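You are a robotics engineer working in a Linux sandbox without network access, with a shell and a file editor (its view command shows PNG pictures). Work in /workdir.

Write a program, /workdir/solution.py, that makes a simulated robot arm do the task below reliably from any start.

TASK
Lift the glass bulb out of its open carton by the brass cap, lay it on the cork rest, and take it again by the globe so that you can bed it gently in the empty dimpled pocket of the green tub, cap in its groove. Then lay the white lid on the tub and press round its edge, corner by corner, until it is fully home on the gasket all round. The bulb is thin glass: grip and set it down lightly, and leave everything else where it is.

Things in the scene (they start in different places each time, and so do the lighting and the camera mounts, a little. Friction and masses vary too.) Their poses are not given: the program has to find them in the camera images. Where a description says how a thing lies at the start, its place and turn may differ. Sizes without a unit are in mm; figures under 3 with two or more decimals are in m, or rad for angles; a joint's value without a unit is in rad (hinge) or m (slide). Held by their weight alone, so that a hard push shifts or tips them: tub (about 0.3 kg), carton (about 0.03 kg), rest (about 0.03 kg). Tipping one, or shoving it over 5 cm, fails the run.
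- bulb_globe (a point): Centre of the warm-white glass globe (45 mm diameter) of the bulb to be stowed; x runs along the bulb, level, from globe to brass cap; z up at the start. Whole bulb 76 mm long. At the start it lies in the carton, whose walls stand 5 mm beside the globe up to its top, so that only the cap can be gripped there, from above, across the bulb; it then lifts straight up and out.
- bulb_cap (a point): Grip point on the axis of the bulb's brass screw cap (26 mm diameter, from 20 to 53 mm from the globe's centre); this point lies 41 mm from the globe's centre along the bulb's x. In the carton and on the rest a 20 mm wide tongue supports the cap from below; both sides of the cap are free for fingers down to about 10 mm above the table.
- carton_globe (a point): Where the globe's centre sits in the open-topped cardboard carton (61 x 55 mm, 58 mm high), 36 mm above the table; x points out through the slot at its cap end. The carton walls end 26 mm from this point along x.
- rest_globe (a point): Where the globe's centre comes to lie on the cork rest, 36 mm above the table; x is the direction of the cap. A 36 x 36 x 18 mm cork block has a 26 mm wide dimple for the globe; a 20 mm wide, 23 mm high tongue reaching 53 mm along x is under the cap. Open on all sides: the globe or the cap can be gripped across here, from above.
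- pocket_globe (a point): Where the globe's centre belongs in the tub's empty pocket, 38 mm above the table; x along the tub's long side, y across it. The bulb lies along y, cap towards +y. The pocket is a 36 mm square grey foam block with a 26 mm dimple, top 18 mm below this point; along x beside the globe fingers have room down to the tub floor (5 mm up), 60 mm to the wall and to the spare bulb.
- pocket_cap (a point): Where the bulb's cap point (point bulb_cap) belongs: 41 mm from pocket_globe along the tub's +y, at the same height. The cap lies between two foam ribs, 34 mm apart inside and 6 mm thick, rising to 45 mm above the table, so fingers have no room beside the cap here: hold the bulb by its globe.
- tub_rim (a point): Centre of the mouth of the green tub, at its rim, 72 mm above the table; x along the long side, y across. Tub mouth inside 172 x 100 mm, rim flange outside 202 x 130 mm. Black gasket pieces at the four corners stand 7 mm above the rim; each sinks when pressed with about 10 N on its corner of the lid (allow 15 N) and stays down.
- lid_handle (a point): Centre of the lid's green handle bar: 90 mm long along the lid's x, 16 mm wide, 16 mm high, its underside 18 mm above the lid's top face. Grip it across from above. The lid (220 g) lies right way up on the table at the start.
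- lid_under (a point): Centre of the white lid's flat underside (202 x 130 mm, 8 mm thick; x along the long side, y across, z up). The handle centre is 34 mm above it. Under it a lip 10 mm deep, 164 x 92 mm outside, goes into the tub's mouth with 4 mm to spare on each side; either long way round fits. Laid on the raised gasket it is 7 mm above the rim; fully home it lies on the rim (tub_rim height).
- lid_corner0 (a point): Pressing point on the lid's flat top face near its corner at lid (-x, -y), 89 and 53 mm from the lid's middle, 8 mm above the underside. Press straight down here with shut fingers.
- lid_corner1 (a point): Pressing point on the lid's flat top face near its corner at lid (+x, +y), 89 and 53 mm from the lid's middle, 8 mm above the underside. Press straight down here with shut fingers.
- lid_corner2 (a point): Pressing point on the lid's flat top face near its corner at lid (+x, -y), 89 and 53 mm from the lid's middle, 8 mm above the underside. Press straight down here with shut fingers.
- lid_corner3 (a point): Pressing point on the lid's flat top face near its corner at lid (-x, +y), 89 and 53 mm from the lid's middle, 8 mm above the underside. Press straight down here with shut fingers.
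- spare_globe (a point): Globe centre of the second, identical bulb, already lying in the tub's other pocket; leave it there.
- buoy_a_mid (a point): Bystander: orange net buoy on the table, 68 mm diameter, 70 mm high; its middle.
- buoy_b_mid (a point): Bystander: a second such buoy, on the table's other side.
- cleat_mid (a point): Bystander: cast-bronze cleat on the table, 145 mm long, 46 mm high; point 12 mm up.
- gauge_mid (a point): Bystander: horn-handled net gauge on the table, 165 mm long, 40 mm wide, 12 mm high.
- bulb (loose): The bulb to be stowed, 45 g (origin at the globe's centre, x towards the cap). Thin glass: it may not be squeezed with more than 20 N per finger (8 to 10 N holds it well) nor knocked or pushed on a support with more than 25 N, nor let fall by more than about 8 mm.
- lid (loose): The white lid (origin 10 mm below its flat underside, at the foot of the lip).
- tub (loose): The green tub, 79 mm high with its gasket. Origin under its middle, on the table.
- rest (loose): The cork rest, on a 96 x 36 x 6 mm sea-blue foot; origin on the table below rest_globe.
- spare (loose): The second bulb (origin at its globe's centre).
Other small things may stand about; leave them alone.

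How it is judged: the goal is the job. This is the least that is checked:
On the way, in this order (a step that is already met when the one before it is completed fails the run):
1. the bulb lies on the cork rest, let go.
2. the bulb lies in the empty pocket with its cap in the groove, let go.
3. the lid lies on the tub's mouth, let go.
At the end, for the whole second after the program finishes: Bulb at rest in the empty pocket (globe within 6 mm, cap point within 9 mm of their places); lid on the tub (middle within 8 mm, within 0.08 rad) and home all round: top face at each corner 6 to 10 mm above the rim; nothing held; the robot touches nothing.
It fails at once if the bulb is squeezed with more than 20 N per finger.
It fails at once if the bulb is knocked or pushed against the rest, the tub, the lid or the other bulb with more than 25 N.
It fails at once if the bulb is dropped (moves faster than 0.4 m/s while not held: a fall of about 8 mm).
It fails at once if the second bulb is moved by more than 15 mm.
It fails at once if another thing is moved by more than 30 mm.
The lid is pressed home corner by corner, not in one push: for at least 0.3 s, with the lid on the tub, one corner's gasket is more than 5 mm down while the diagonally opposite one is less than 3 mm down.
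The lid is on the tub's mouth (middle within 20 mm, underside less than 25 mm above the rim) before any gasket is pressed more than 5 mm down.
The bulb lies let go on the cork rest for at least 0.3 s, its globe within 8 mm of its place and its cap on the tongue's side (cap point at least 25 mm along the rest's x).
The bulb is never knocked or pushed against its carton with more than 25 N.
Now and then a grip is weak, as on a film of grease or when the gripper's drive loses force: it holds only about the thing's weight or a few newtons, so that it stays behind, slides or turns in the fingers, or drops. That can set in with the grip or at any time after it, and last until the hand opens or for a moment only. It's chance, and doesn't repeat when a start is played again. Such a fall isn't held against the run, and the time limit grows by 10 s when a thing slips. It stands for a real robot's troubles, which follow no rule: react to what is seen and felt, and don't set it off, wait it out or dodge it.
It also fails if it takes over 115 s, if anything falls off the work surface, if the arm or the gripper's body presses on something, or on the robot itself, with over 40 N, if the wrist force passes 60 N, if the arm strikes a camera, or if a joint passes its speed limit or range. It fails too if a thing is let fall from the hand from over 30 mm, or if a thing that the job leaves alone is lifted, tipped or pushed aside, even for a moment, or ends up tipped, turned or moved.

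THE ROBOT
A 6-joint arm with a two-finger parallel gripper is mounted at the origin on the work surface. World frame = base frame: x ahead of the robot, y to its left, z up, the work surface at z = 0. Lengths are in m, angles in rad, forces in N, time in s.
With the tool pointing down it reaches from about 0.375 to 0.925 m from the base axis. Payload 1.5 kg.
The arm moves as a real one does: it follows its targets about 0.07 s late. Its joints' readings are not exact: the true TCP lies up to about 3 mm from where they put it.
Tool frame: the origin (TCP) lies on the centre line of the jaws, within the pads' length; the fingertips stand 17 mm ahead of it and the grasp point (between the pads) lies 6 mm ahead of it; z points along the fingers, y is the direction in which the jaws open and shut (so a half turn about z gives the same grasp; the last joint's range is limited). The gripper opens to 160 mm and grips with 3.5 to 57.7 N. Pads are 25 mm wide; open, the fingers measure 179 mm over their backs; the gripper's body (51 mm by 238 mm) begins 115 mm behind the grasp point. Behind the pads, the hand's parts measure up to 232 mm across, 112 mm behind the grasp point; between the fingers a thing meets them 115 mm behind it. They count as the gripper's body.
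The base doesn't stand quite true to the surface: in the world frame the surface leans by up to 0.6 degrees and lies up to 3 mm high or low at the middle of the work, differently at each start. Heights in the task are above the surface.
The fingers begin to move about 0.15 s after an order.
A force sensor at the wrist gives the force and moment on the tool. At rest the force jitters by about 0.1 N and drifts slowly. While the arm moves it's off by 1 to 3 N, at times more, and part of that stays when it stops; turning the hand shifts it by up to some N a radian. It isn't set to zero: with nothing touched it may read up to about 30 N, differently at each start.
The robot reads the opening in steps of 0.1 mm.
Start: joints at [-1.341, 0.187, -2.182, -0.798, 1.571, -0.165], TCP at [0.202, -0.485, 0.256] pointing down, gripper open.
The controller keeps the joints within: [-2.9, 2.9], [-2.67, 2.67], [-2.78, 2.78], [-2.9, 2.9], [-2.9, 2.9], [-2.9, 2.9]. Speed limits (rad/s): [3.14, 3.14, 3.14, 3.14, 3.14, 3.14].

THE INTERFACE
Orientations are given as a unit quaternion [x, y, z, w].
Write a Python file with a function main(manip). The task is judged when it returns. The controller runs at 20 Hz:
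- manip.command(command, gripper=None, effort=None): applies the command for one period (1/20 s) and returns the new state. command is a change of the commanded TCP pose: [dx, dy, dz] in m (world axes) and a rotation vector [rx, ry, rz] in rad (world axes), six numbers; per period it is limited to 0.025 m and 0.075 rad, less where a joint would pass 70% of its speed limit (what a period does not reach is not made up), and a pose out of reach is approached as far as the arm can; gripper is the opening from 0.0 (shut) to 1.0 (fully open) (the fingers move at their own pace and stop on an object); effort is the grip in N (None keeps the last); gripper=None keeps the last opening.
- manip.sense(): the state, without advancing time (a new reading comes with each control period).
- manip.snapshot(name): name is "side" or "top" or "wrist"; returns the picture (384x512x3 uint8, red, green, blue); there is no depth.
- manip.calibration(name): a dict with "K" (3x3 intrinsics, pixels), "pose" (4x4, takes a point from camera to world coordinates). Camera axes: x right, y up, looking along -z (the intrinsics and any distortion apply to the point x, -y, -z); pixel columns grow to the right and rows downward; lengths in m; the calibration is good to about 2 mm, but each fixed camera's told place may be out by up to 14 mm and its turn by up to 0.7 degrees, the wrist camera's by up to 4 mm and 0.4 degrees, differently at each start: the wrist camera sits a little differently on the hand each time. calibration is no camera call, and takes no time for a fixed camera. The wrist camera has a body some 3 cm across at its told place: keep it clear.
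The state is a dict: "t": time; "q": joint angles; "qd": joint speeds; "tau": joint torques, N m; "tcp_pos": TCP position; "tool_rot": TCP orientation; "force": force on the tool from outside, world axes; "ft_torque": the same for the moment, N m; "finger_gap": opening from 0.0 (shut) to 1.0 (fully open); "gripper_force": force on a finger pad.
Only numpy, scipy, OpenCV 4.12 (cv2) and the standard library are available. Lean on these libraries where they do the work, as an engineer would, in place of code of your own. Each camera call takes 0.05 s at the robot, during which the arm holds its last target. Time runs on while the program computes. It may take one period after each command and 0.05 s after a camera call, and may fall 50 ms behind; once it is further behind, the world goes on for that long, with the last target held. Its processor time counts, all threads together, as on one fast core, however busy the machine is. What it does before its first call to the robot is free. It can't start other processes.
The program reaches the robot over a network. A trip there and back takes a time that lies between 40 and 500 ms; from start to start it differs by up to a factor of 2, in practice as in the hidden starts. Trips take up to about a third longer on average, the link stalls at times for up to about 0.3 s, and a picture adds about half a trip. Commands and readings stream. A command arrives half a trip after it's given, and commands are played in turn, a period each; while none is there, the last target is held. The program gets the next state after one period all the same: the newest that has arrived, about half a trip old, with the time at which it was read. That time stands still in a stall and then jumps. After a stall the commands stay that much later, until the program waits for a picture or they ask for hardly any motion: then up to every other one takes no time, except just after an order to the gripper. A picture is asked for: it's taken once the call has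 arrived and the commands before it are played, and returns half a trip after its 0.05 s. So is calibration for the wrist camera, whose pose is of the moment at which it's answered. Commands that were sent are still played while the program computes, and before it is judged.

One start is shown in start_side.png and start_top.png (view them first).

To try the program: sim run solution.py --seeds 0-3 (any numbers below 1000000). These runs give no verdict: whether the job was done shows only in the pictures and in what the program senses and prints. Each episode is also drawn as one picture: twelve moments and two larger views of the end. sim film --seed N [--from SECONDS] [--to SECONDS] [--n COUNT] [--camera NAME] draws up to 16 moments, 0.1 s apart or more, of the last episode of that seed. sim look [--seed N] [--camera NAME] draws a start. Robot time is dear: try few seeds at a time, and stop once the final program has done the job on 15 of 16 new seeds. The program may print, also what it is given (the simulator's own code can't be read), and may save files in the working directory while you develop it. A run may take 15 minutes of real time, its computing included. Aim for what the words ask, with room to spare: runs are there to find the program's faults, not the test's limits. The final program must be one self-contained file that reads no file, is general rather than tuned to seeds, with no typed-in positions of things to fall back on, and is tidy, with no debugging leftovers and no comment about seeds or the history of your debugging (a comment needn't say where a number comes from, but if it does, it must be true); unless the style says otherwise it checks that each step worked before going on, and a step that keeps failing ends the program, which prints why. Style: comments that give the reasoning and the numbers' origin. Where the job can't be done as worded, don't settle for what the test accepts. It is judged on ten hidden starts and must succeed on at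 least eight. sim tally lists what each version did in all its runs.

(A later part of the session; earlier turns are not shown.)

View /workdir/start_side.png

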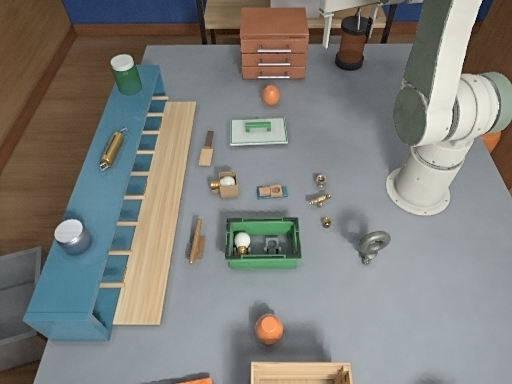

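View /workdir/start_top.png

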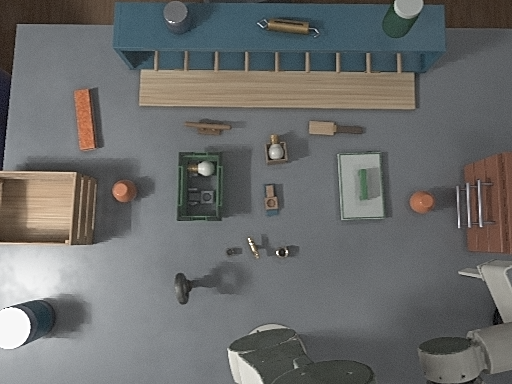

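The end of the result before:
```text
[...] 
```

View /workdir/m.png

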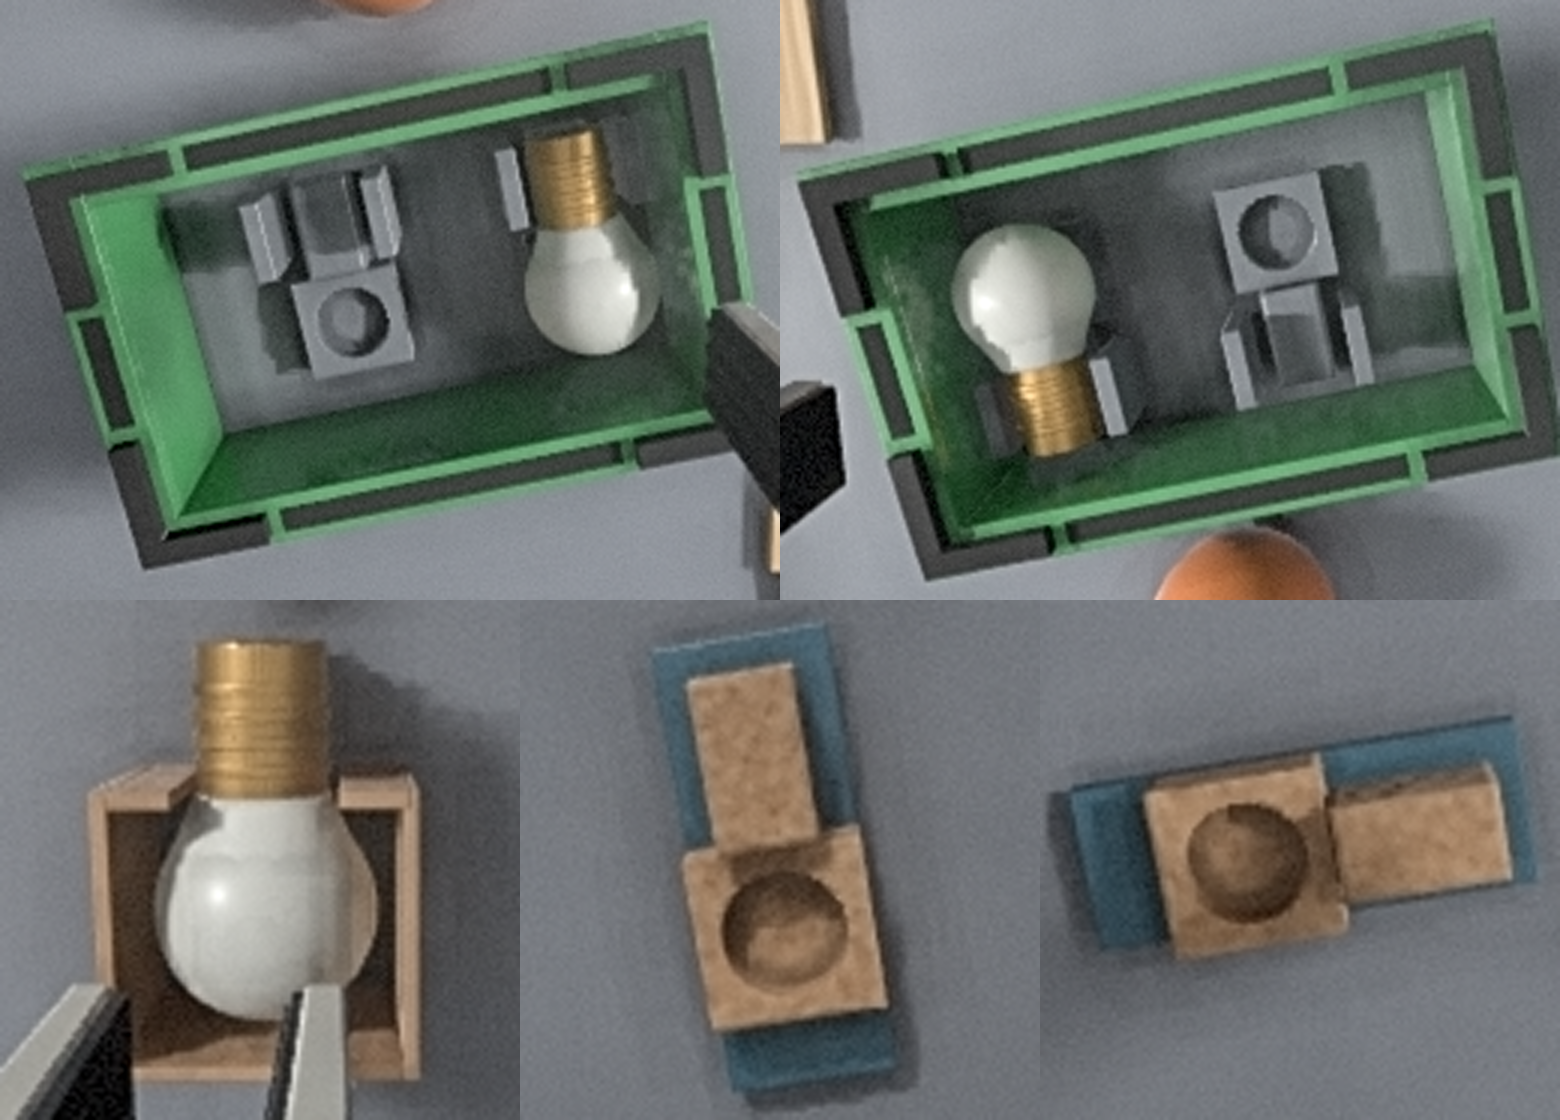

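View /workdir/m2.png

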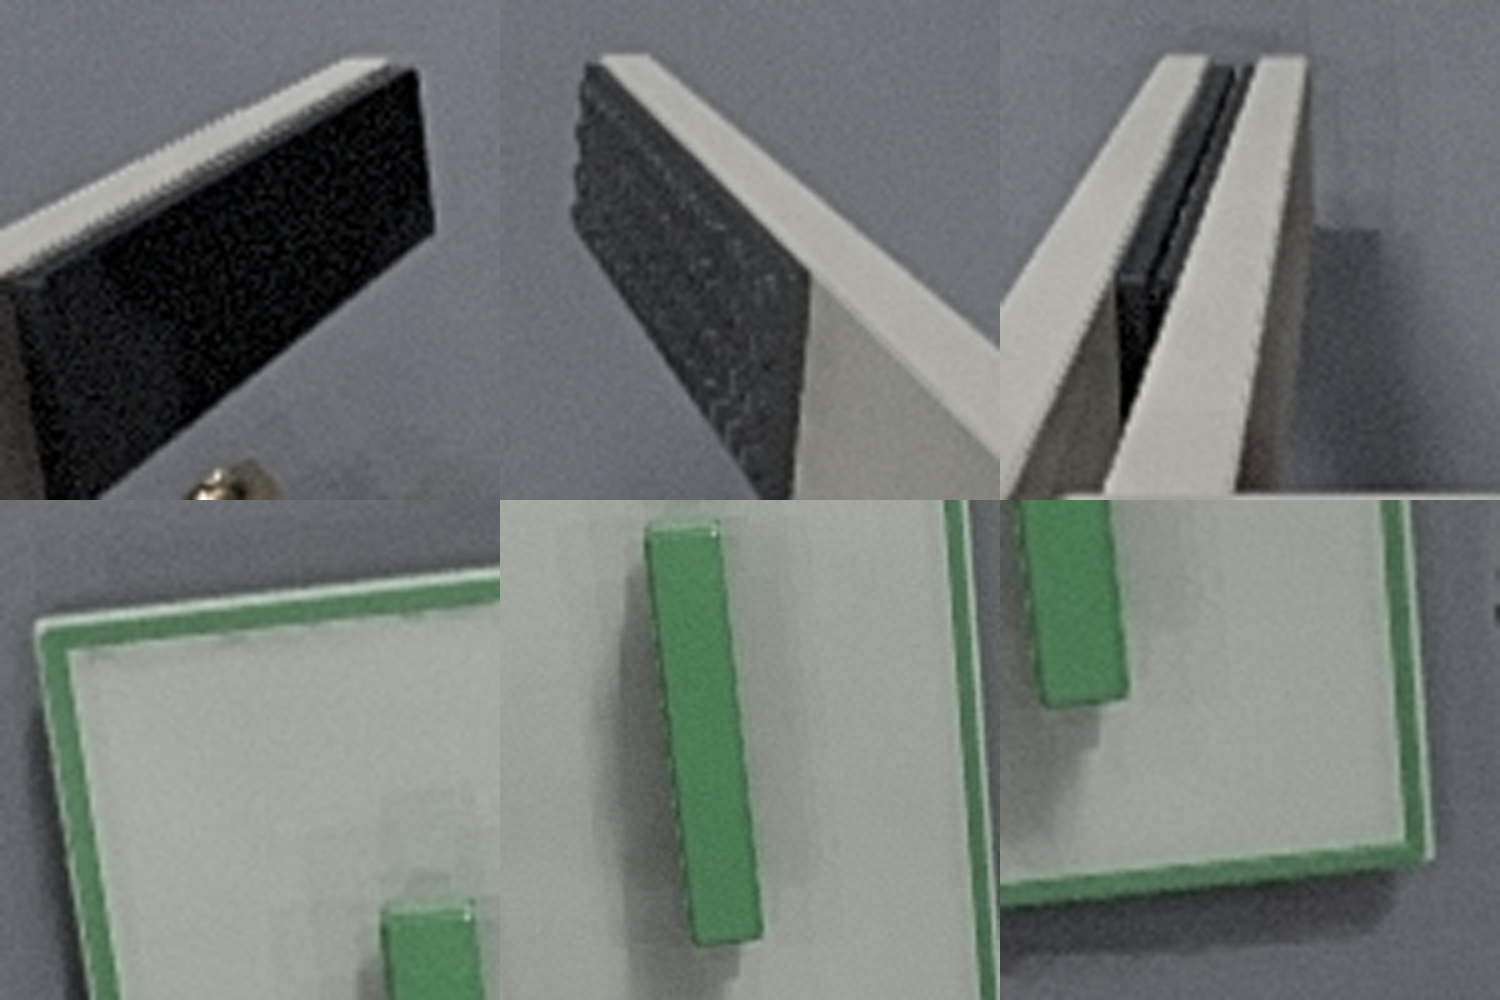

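```bash
cd /workdir; cat > t1.py <<'E'
import pickle,cv2,numpy as np
from scipy.spatial.transform import Rotation as R
np.set_printoptions(precision=4,suppress=True,linewidth=170)
log,pics=pickle.load(open('d/e2.pkl','rb'))
P={p[0]:p for p in pics}
def bp(n,u,v,z):
    c=P[n][2];K=c['K'];T=c['pose'];d=T[:3,:3]@np.array([(u-K[0,2])/K[0,0],-(v-K[1,2])/K[1,1],-1]);return T[:3,3]+d*(z-T[2,3])/d[2]
def rect(n,c,yaw,z,w,h,s):
    cal=P[n][2];K=cal['K'];T=np.linalg.inv(cal['pose'])
    x,y=np.meshgrid((np.arange(int(w*s))+.5)/s-w/2,h/2-(np.arange(int(h*s))+.5)/s)
    X=np.stack([c[0]+(x*np.cos(yaw)-y*np.sin(yaw))/1e3,c[1]+(x*np.sin(yaw)+y*np.cos(yaw))/1e3,z+0*x],-1)@T[:3,:3].T+T[:3,3]
    u=K[0,0]*X[...,0]/-X[...,2]+K[0,2];v=K[1,1]*-X[...,1]/-X[...,2]+K[1,2]
    im=cv2.remap(P[n][1][...,::-1],u.astype('f4'),v.astype('f4'),cv2.INTER_CUBIC)
    for a in range(-200,201,10):
        for b in range(-200,201,10): cv2.circle(im,(int((a+w/2)*s),int((h/2-b)*s)),2 if a%50==0 and b%50==0 else 1,(0,0,255),-1)
    return im
if __name__=='__main__':
    for p in pics[2:]:
        s=p[3];T=np.eye(4);T[:3,:3]=R.from_quat(s['tool_rot']).as_matrix();T[:3,3]=s['tcp_pos'];X=np.linalg.inv(T)@p[2]['pose'];print(p[0],X[:3,3],R.from_matrix(X[:3,:3]).as_rotvec())
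    a=bp('tub90',165.5,316/1.045,.072)
    for n,pts in (('tub90',[(113,168),(341,117),(152,299)]),('tub-90',[(81,143),(313,91),(124,278)])):
        print([bp(n,*q,.075) for q in pts])
    c=(bp('tub90',341,117,.072)+bp('tub90',152,299,.079))/2;print(c)
    cv2.imwrite('m.png',np.vstack([np.hstack([rect(n,c,.19,z,230,150,3.4) for n in('tub90','tub-90')]) for z in (.072,.02)]))
E
python3 t1.py
```

View /workdir/m.png

```text
start [ 0.0674  0.0227 -0.1818] [2.108  2.1067 0.228 ]
lidhi [ 0.0674  0.0227 -0.1818] [2.108  2.1067 0.228 ]
lid [ 0.0674  0.0227 -0.1818] [2.108  2.1067 0.228 ]
carhi [ 0.0674  0.0227 -0.1818] [2.1079 2.1067 0.228 ]
car [ 0.0674  0.0227 -0.1818] [2.108  2.1068 0.228 ]
car2 [ 0.0674  0.0227 -0.1818] [2.108  2.1067 0.228 ]
rest [ 0.0674  0.0227 -0.1818] [2.108  2.1067 0.228 ]
rest90 [ 0.0674  0.0227 -0.1818] [2.1079 2.1067 0.228 ]
rest-90 [ 0.0674  0.0227 -0.1818] [2.108  2.1067 0.228 ]
tub0 [ 0.0674  0.0227 -0.1818] [2.108  2.1067 0.228 ]
tub90 [ 0.0674  0.0227 -0.1818] [2.108  2.1067 0.228 ]
tub-90 [ 0.0674  0.0227 -0.1818] [2.108  2.1067 0.228 ]
shut [ 0.0674  0.0227 -0.1818] [2.108  2.1067 0.228 ]
[array([0.4241, 0.3327, 0.075 ]), array([0.6185, 0.3756, 0.075 ]), array([0.4496, 0.2084, 0.075 ])]
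[array([0.6477, 0.2541, 0.075 ]), array([0.4523, 0.2114, 0.075 ]), array([0.6214, 0.3782, 0.075 ])]
[0.5352 0.2932 0.0755]
```

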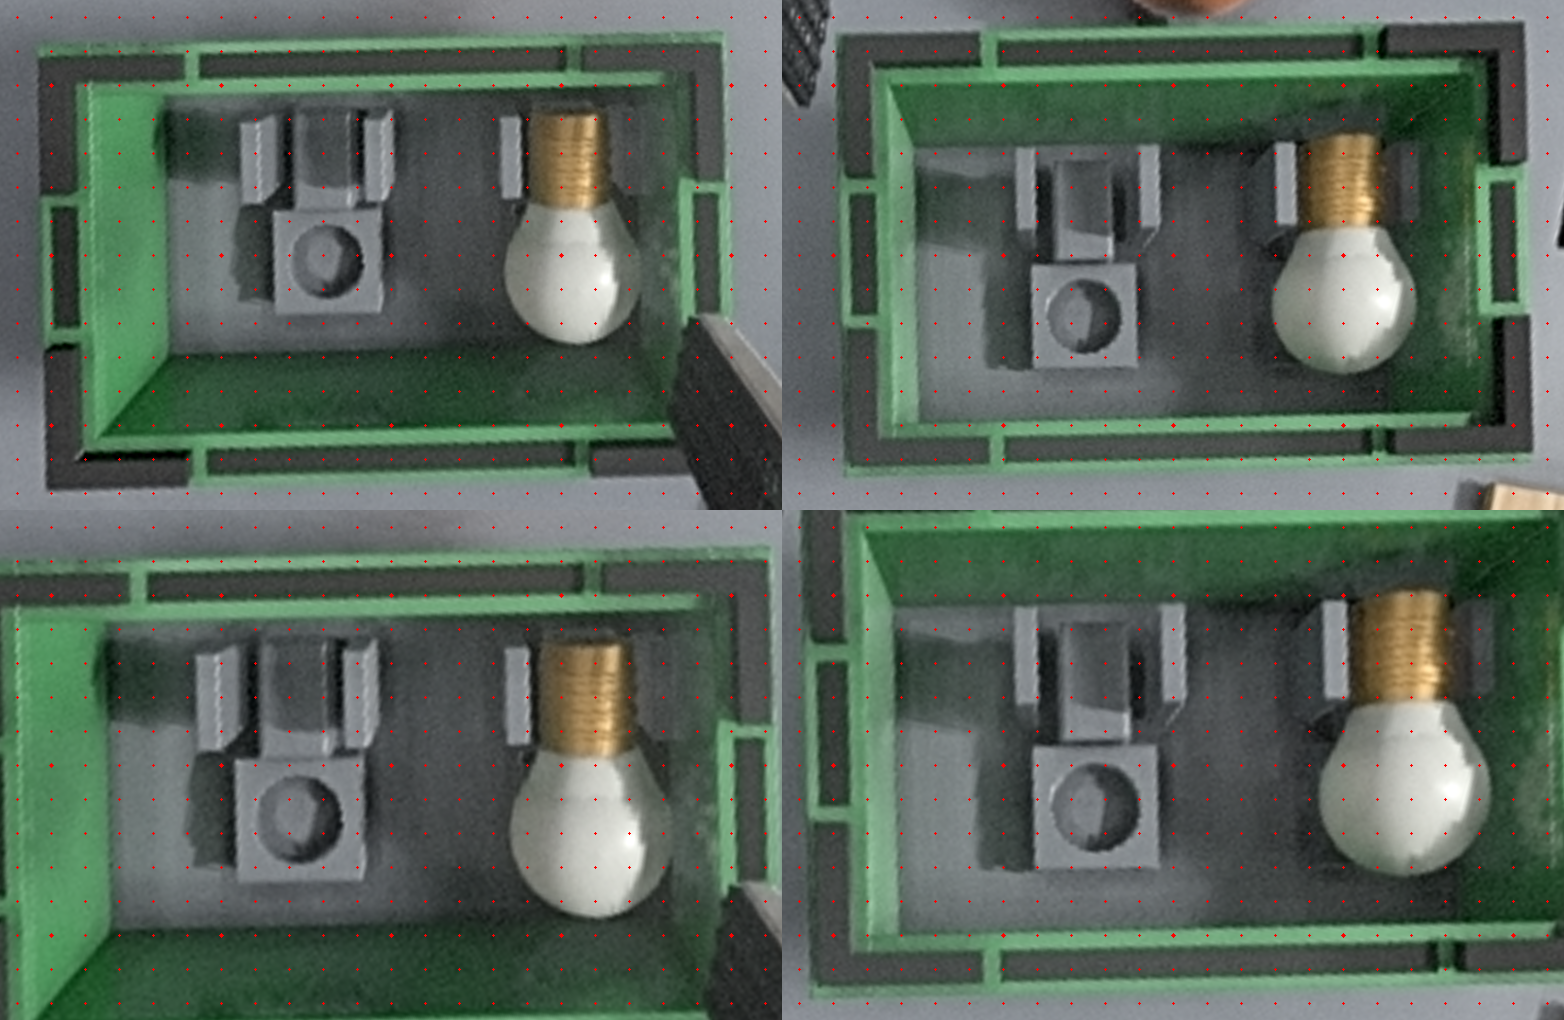

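```bash
cd /workdir; cat > t2.py <<'E'
from t1 import *
c=bp('rest',246,207.5,.018);c2=bp('rest90',226.5,230,.018);print(c,c2)
b=bp('car2',231.5,191,.036);print(b)
l=(bp('lid',168,99,.018)+bp('lid',326,292,.018))/2;print(l)
r1=np.hstack([rect('rest',c,.13,.018,150,70,5),rect('rest90',c2,.13,.006,150,70,5)])
r2=np.hstack([rect('car2',b,-.7,.036,150,70,5),rect('rest',c,.13,.023,150,70,5)])
r3=rect('lid',l,.885,.018,250,150,6)
cv2.imwrite('m.png',np.vstack([r1,r2,r3]))
# finger corners in the tool frame
n='rest';s=P[n][3];T=np.eye(4);T[:3,:3]=R.from_quat(s['tool_rot']).as_matrix();T[:3,3]=s['tcp_pos'];X=np.linalg.inv(T)@P[n][2]['pose'];K=P[n][2]['K']
def ray(u,v,ax,val):
    d=X[:3,:3]@np.array([(u-K[0,2])/K[0,0],-(v-K[1,2])/K[1,1],-1]);return (X[:3,3]+d*(val-X[ax,3])/d[ax])*1e3
f=lambda x,y,x0,y0:(x0+(x+.5)/5-.5,y0+(y+.5)/5-.5)
for nm,q in (('Lpad tip top',f(417,72,10,200)),('Lpad tip low',f(435,233,10,200)),('L white in',f(392,58,10,200)),('L white out',f(350,58,10,200)),('Rpad top',f(83,68,325,200)),('Rpad low',f(73,220,325,200)),('R white in',f(102,56,325,200)),('R white out',f(146,56,325,200))):
    print(nm,ray(*q,2,.017))
print(ray(*f(15,288,10,200),1,-.08),ray(*f(308,275,325,200),1,.08),ray(*f(260,498,325,200),1,.08),ray(*f(95,498,10,200),1,-.08))
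E
python3 t2.py
```

View /workdir/m.png

```text
[ 0.4181 -0.0805  0.018 ] [ 0.4183 -0.0841  0.018 ]
[ 0.6018 -0.0678  0.036 ]
[ 0.5293 -0.3374  0.018 ]
Lpad tip top [  7.9586 -82.7924  17.    ]
Lpad tip low [-14.4476 -82.8192  17.    ]
L white in [  9.8574 -85.8463  17.    ]
L white out [  9.8545 -91.3237  17.    ]
Rpad top [ 8.5899 79.3661 17.    ]
Rpad low [-12.5159  79.2814  17.    ]
R white in [10.2191 81.7477 17.    ]
R white out [10.2222 87.4863 17.    ]
[ 10.8359 -80.     -56.5363] [ 10.6674  80.     -53.292 ] [-14.2112  80.     -47.7038] [-11.8329 -80.     -51.7354]
```

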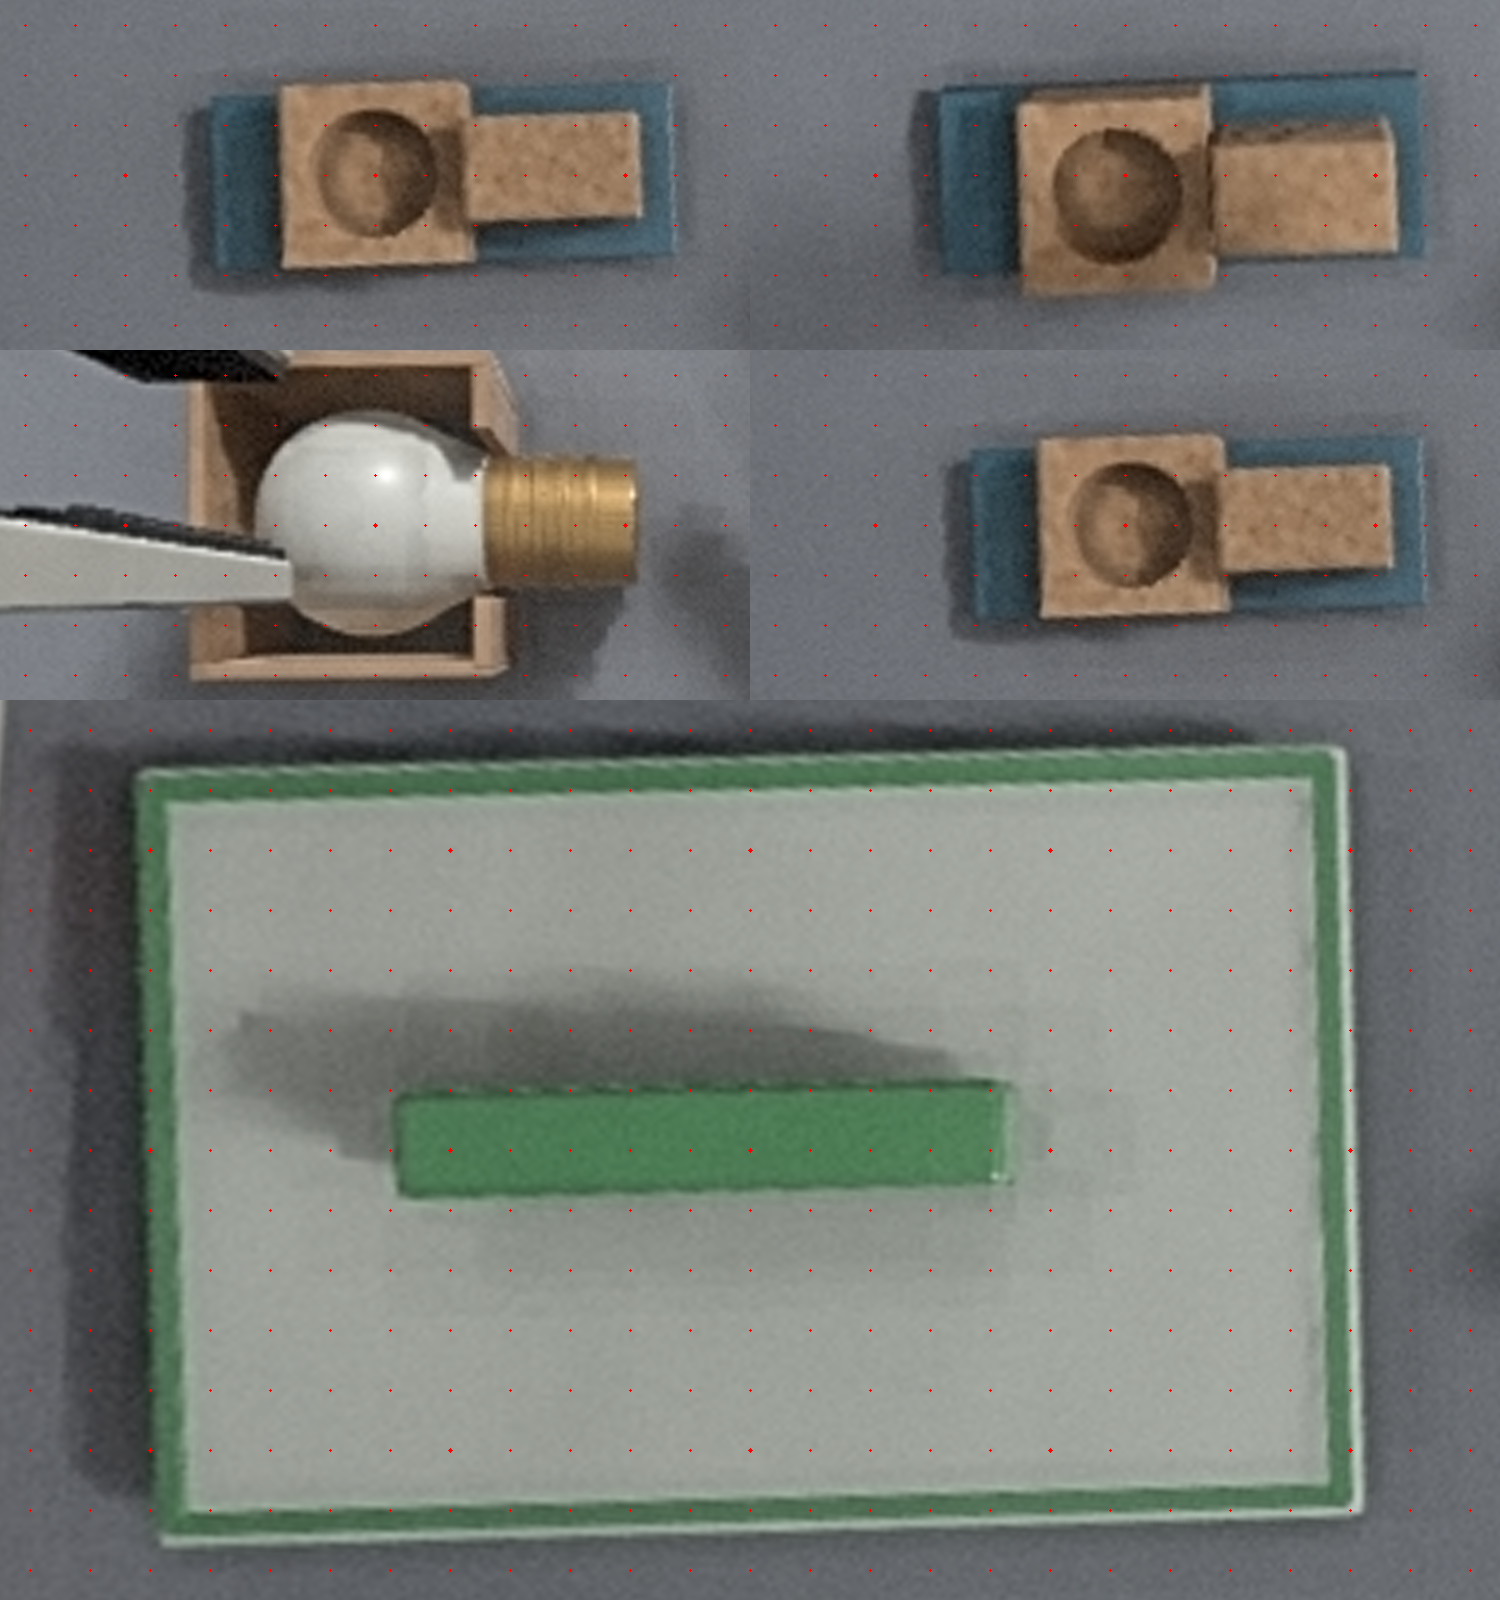

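```bash
cd /workdir; cat > vis.py <<'E'
import cv2
import numpy as np
from scipy.optimize import least_squares
from scipy.spatial.transform import Rotation

MM = 1e-3

# ----------------------------------------------------------------------------- poses

def pose(xyz=(0, 0, 0), yaw=0.0, pitch=0.0, roll=0.0):
    T = np.eye(4)
    T[:3, :3] = Rotation.from_euler("ZYX", [yaw, pitch, roll]).as_matrix()
    T[:3, 3] = xyz
    return T


def apply(T, points):
    return np.asarray(points) @ T[:3, :3].T + T[:3, 3]


def yaw_of(T):
    return np.arctan2(T[1, 0], T[0, 0])


def wrap(angle, period=2 * np.pi):
    return (angle + period / 2) % period - period / 2


def tool_pose(state):
    T = pose(state["tcp_pos"])
    T[:3, :3] = Rotation.from_quat(state["tool_rot"]).as_matrix()
    return T


# ----------------------------------------------------------------------------- edge models
LIGHT = np.array([1, 1, 1]) / 3
RED = np.array([1.0, 0, 0])
GREEN = np.array([0, 1.0, 0])
WARM = np.array([1.0, 0, -1.0])


def line(a, b, side, colour, step=3.0):
    a, b = np.array(a, float), np.array(b, float)
    length = np.linalg.norm(b - a)
    n = max(2, round(length / step))
    points = a + (b - a) * ((np.arange(n) + 0.5) / n)[:, None]
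    return np.hstack([points * MM, np.tile(np.r_[(b - a) / length, side, colour], (n, 1))])


def rectangle(hx, hy, z, colour, trim=2.0, step=4.0):
    rows = []
    for s in (-1, 1):
        rows.append(line((trim - hx, s * hy, z), (hx - trim, s * hy, z), (0, -s, 0), colour, step))
        rows.append(line((s * hx, trim - hy, z), (s * hx, hy - trim, z), (-s, 0, 0), colour, step))
    return rows


def tub_edges(eye):
    rows = []
    for s in (-1, 1):
        for y, side in ((54.0, -s), (62.0, s)):
            rows.append(line((-50, s * y, 72), (50, s * y, 72), (0, side, 0), GREEN, 4))
        for x, side in ((90.0, -s), (98.0, s)):
            rows.append(line((s * x, -15, 72), (s * x, 15, 72), (side, 0, 0), GREEN, 2))
    return rows


def lid_edges(eye):
    return rectangle(95.5, 59.5, 8, RED, step=5)


def rest_edges(eye):
    rows = []
    def face(a, b, normal, top, bottom):
        """Outline of an upright cork face: its foot if the face is seen, else its top."""
        seen = np.dot(eye[:2] / MM - a, normal) > 0
        z = bottom if seen else top
        rows.append(line((*a, z), (*b, z), (-normal[0], -normal[1], 0), WARM, 2))
    face((-18, -16), (-18, 16), (-1, 0), 18, 6)
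    face((53, -8), (53, 8), (1, 0), 23, 6)
    for s in (-1, 1):
        face((-16, 18 * s), (16, 18 * s), (0, s), 18, 6)
        face((23, 10 * s), (51, 10 * s), (0, s), 23, 6)
    return rows


def bulb_edges(eye):
    rows = []
    R, r = 22.5 * MM, 13 * MM
    d = np.linalg.norm(eye)
    w = eye / d
    u = np.cross(w, [1, 0, 0]); u /= np.linalg.norm(u)
    v = np.cross(w, u)
    a = np.linspace(0, 2 * np.pi, 60, endpoint=False)[:, None]
    normal = w * R / d + np.sqrt(1 - (R / d) ** 2) * (np.cos(a) * u + np.sin(a) * v)
    ring = np.hstack([R * normal, np.cross(w, normal), -normal, np.tile(LIGHT, (len(a), 1))])
    rows.append(ring[normal[:, 0] < 0.25])
    d = np.hypot(eye[1], eye[2])
    w = np.array([0, eye[1], eye[2]]) / d
    u = np.array([0, -w[2], w[1]])
    for s in (-1, 1):
        n = w * r / d + s * u * np.sqrt(1 - (r / d) ** 2)
        rows.append(line(n * 13 + (27, 0, 0), n * 13 + (51, 0, 0), -n, WARM, 1.5))
    a = np.linspace(-0.9, 0.9, 11)[:, None]
    for x, side, near in ((53, -1, 1 if eye[0] < 53 * MM else -1), (23, 1, 1)):
        n = near * np.cos(a) * w + np.sin(a) * u
        rows.append(np.hstack([r * n + (x * MM, 0, 0), np.cross([1, 0, 0], n),
                               np.tile(np.r_[side, 0, 0, WARM], (len(a), 1))]))
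    return rows


def finger_edges(gap):
    rows = []
    for s in (-1, 1):
        y = s * gap / 2 / MM
        rows.append(line((12.5, y + s * 3, -45), (12.5, y + s * 3, 13), (0, s, 0), LIGHT))
        rows.append(line((-11.5, y, -45), (-11.5, y, 13), (-1, 0, 0), LIGHT))
        rows.append(line((-10, y, 16.5), (10, y, 16.5), (0, 0, 1), LIGHT, 1.5))
        rows.append(line((12.5, y + s * 4, 17), (12.5, y + s * 8, 17), (0, 0, -1), LIGHT, 1))
    return rows


class View:
    """A picture with the camera that took it."""

    def __init__(self, image, K, camera, tool=None, gap=None):
        self.image, self.K, self.camera, self.tool, self.gap = image, np.array(K), np.array(camera), tool, gap
        self.smooth = cv2.GaussianBlur(image.astype(np.float32), (0, 0), 0.7)
        self.free = np.ones(image.shape[:2], np.uint8)

    def project(self, points):
        p = (points - self.camera[:3, 3]) @ self.camera[:3, :3] * (1, -1, -1)
        return p[..., :2] / p[..., 2:] * self.K[[0, 1], [0, 1]] + self.K[:2, 2]

    def find_edges(self, edges, T, reach):
        points = apply(T, edges[:, :3])
        uv = self.project(points)
        along = self.project(points + MM * edges[:, 3:6] @ T[:3, :3].T) - uv
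        along /= np.linalg.norm(along, axis=1, keepdims=True) + 1e-9
        across = along[:, ::-1] * (1, -1)
        side = self.project(points + MM * edges[:, 6:9] @ T[:3, :3].T) - uv
        across *= np.where((side * across).sum(1) < 0, -1, 1)[:, None]
        s = np.arange(-reach - 1, reach + 1.01, 0.5)
        grid = (uv[:, None] + s[:, None] * across[:, None]).astype(np.float32)
        profile = sum(cv2.remap(self.smooth, grid + np.float32(k * along[:, None]), None, cv2.INTER_LINEAR)
                      for k in (-1, 0, 1)) / 3
        profile = np.einsum("nsc,nc->ns", profile, edges[:, 9:])
        slope, s = profile[:, 2:] - profile[:, :-2], s[1:-1]
        peak = (slope[:, 1:-1] >= slope[:, :-2]) & (slope[:, 1:-1] > slope[:, 2:])
        merit = peak * slope[:, 1:-1] * np.exp(-0.5 * (s[1:-1] / reach) ** 2)
        i, n = merit.argmax(1) + 1, np.arange(len(uv))
        a, b, c = slope[n, i - 1], slope[n, i], slope[n, i + 1]
        shift = s[i] + 0.25 * (a - c) / np.minimum(a - 2 * b + c, -1e-6)
        visible = cv2.remap(self.free, grid, None, cv2.INTER_NEAREST).all(1)
        found = visible & (merit.max(1) > 3.0)
        return uv + shift[:, None] * across, across, found, visible


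def moved(T, x, pivot):
    D = np.eye(4)
    D[:3, :3] = cv2.Rodrigues(np.asarray(x[3:6], float))[0]
    D[:3, 3] = pivot + x[:3] - D[:3, :3] @ pivot
    return D @ T


def fit(view, model, guess, sigma, reaches=(6, 4, 2.5, 2), pivot=None):
    pivot = guess[:3, 3] if pivot is None else pivot
    sigma, x, T = np.array(sigma), np.zeros(6), guess
    for reach in reaches:
        edges = np.vstack(model(apply(np.linalg.inv(T), view.camera[:3, 3])))
        uv, across, found, visible = view.find_edges(edges, T, reach)
        if found.sum() < 12:
            return guess, 0.0
        P, uv, across = edges[found, :3], uv[found], across[found]
        def miss(x):
            return ((view.project(apply(moved(guess, x * sigma, pivot), P)) - uv) * across).sum(1)
        def cost(x):
            r = miss(x) / (reach / 4)
            return np.r_[np.sign(r) * np.sqrt(np.log1p(r * r)) * 0.5, x]
        x = least_squares(cost, x, method="lm", max_nfev=60, xtol=1e-3, ftol=1e-3).x
        T = moved(guess, x * sigma, pivot)
    return T, (np.abs(miss(x)) < 1.0).sum() / visible.sum()
E
cat > t3.py <<'E'
import pickle,time
from vis import *
np.set_printoptions(precision=2,suppress=True,linewidth=170)
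log,pics=pickle.load(open('d/e2.pkl','rb'))
V={p[0]:View(p[1],p[2]['K'],p[2]['pose'],tool_pose(p[3]),p[3]['finger_gap']*.16) for p in pics[2:]}
def draw(v,model,T,k=4,pad=12,size=500):
    e=np.vstack(model(apply(np.linalg.inv(T),v.camera[:3,3])));uv=v.project(apply(T,e[:,:3]))
    m,_,f,vis=v.find_edges(e,T,2)
    c=(uv.min(0)+uv.max(0))/2;k=size/((uv.max(0)-uv.min(0)).max()+2*pad)
    M=np.array([[k,0,size/2-k*c[0]],[0,k,size/2-k*c[1]]]);im=cv2.warpAffine(v.image[...,::-1].copy(),M,(size,size),flags=cv2.INTER_CUBIC)
    for p,q,ff,vv in zip(uv,m,f,vis):
        cv2.circle(im,tuple(np.int32(M@np.r_[p,1])),1,(0,0,255) if vv else (255,0,0),-1)
        if ff: cv2.circle(im,tuple(np.int32(M@np.r_[q,1])),1,(0,255,255),-1)
    return im
S=[.01,.01,.004,.005,.005,.2]
jobs=[('tub',tub_edges,pose((.536,.2935,0),.22),['tub0','tub90','tub-90']),('rest',rest_edges,pose((.418,-.082,0),.155),['rest','rest90','rest-90']),
 ('lid',lid_edges,pose((.5293,-.3374,.01),.905),['lid','lidhi']),('bulb',bulb_edges,pose((.6,-.068,.036),-.7),['carhi','car','car2'])]
if __name__=='__main__':
  ims=[]
  for nm,mod,g,vs in jobs:
    for n in vs:
        t=time.time();T,q=fit(V[n],mod,g,S);print(n,T[:3,3]*1e3,round(yaw_of(T),4),round(q,2),round(time.time()-t,3));ims.append(draw(V[n],mod,T,size=400))
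  for n,v in V.items():
    if v.gap<.15: continue
    mod=lambda e:finger_edges(v.gap)
    T,q=fit(v,mod,v.tool,[.003]*3+[.004]*3,pivot=v.camera[:3,3]);X=np.linalg.inv(v.tool)@T
    print(n,X[:3,3]*1e3,Rotation.from_matrix(X[:3,:3]).as_rotvec()*1e3,round(q,2))
  ims.append(draw(v:=V['rest'],lambda e:finger_edges(v.gap),fit(v,lambda e:finger_edges(v.gap),v.tool,[.003]*3+[.004]*3,pivot=v.camera[:3,3])[0],size=400))
  cv2.imwrite('m.png',np.vstack([np.hstack(ims[i:i+4]) for i in (0,4,8)]))
E
python3 t3.py
```

View /workdir/m.png

```text
tub0 [534.19 295.28   1.1 ] 0.2094 1.0 0.084
tub90 [534.04 291.62   0.72] 0.2112 1.0 0.051
tub-90 [537.8  295.72   0.43] 0.2101 1.0 0.048
rest [418.07 -80.57   2.81] 0.1665 1.0 0.046
rest90 [418.03 -84.37   1.42] 0.1701 0.82 0.061
rest-90 [422.16 -80.14   0.92] 0.1639 1.0 0.047
lid [ 528.29 -337.08    8.64] 0.9087 1.0 0.046
lidhi [ 529.55 -335.27    8.94] 0.9086 1.0 0.047
carhi [599.99 -68.11  34.66] -0.7335 0.79 0.062
car [598.9  -67.86  34.4 ] -0.6896 0.81 0.075
car2 [601.38 -67.04  34.81] -0.6895 0.73 0.061
start [-3.04 -1.47 -1.98] [ 0.64 -1.89  0.17] 0.6
lidhi [-1.58 -1.29 -2.02] [ 2.92 -1.61 -2.15] 0.83
lid [-1.53 -1.3  -1.95] [ 2.4  -1.84 -1.87] 0.65
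carhi [-1.59 -1.28 -2.03] [ 2.85 -1.57 -2.14] 0.82
rest [-1.53 -1.28 -2.03] [ 2.73 -1.71 -2.09] 0.79
rest90 [-1.57 -1.32 -1.98] [ 1.87 -1.57 -1.86] 0.83
rest-90 [-2.33 -1.71 -1.96] [-2.72 -0.31  3.85] 0.61
tub0 [-1.44 -1.28 -2.13] [ 2.47 -2.02 -1.88] 0.65
tub90 [-1.4  -1.29 -2.02] [ 1.89 -1.59 -2.29] 0.67
tub-90 [-2.37 -1.67 -1.98] [-1.77 -1.23  4.62] 0.6
```

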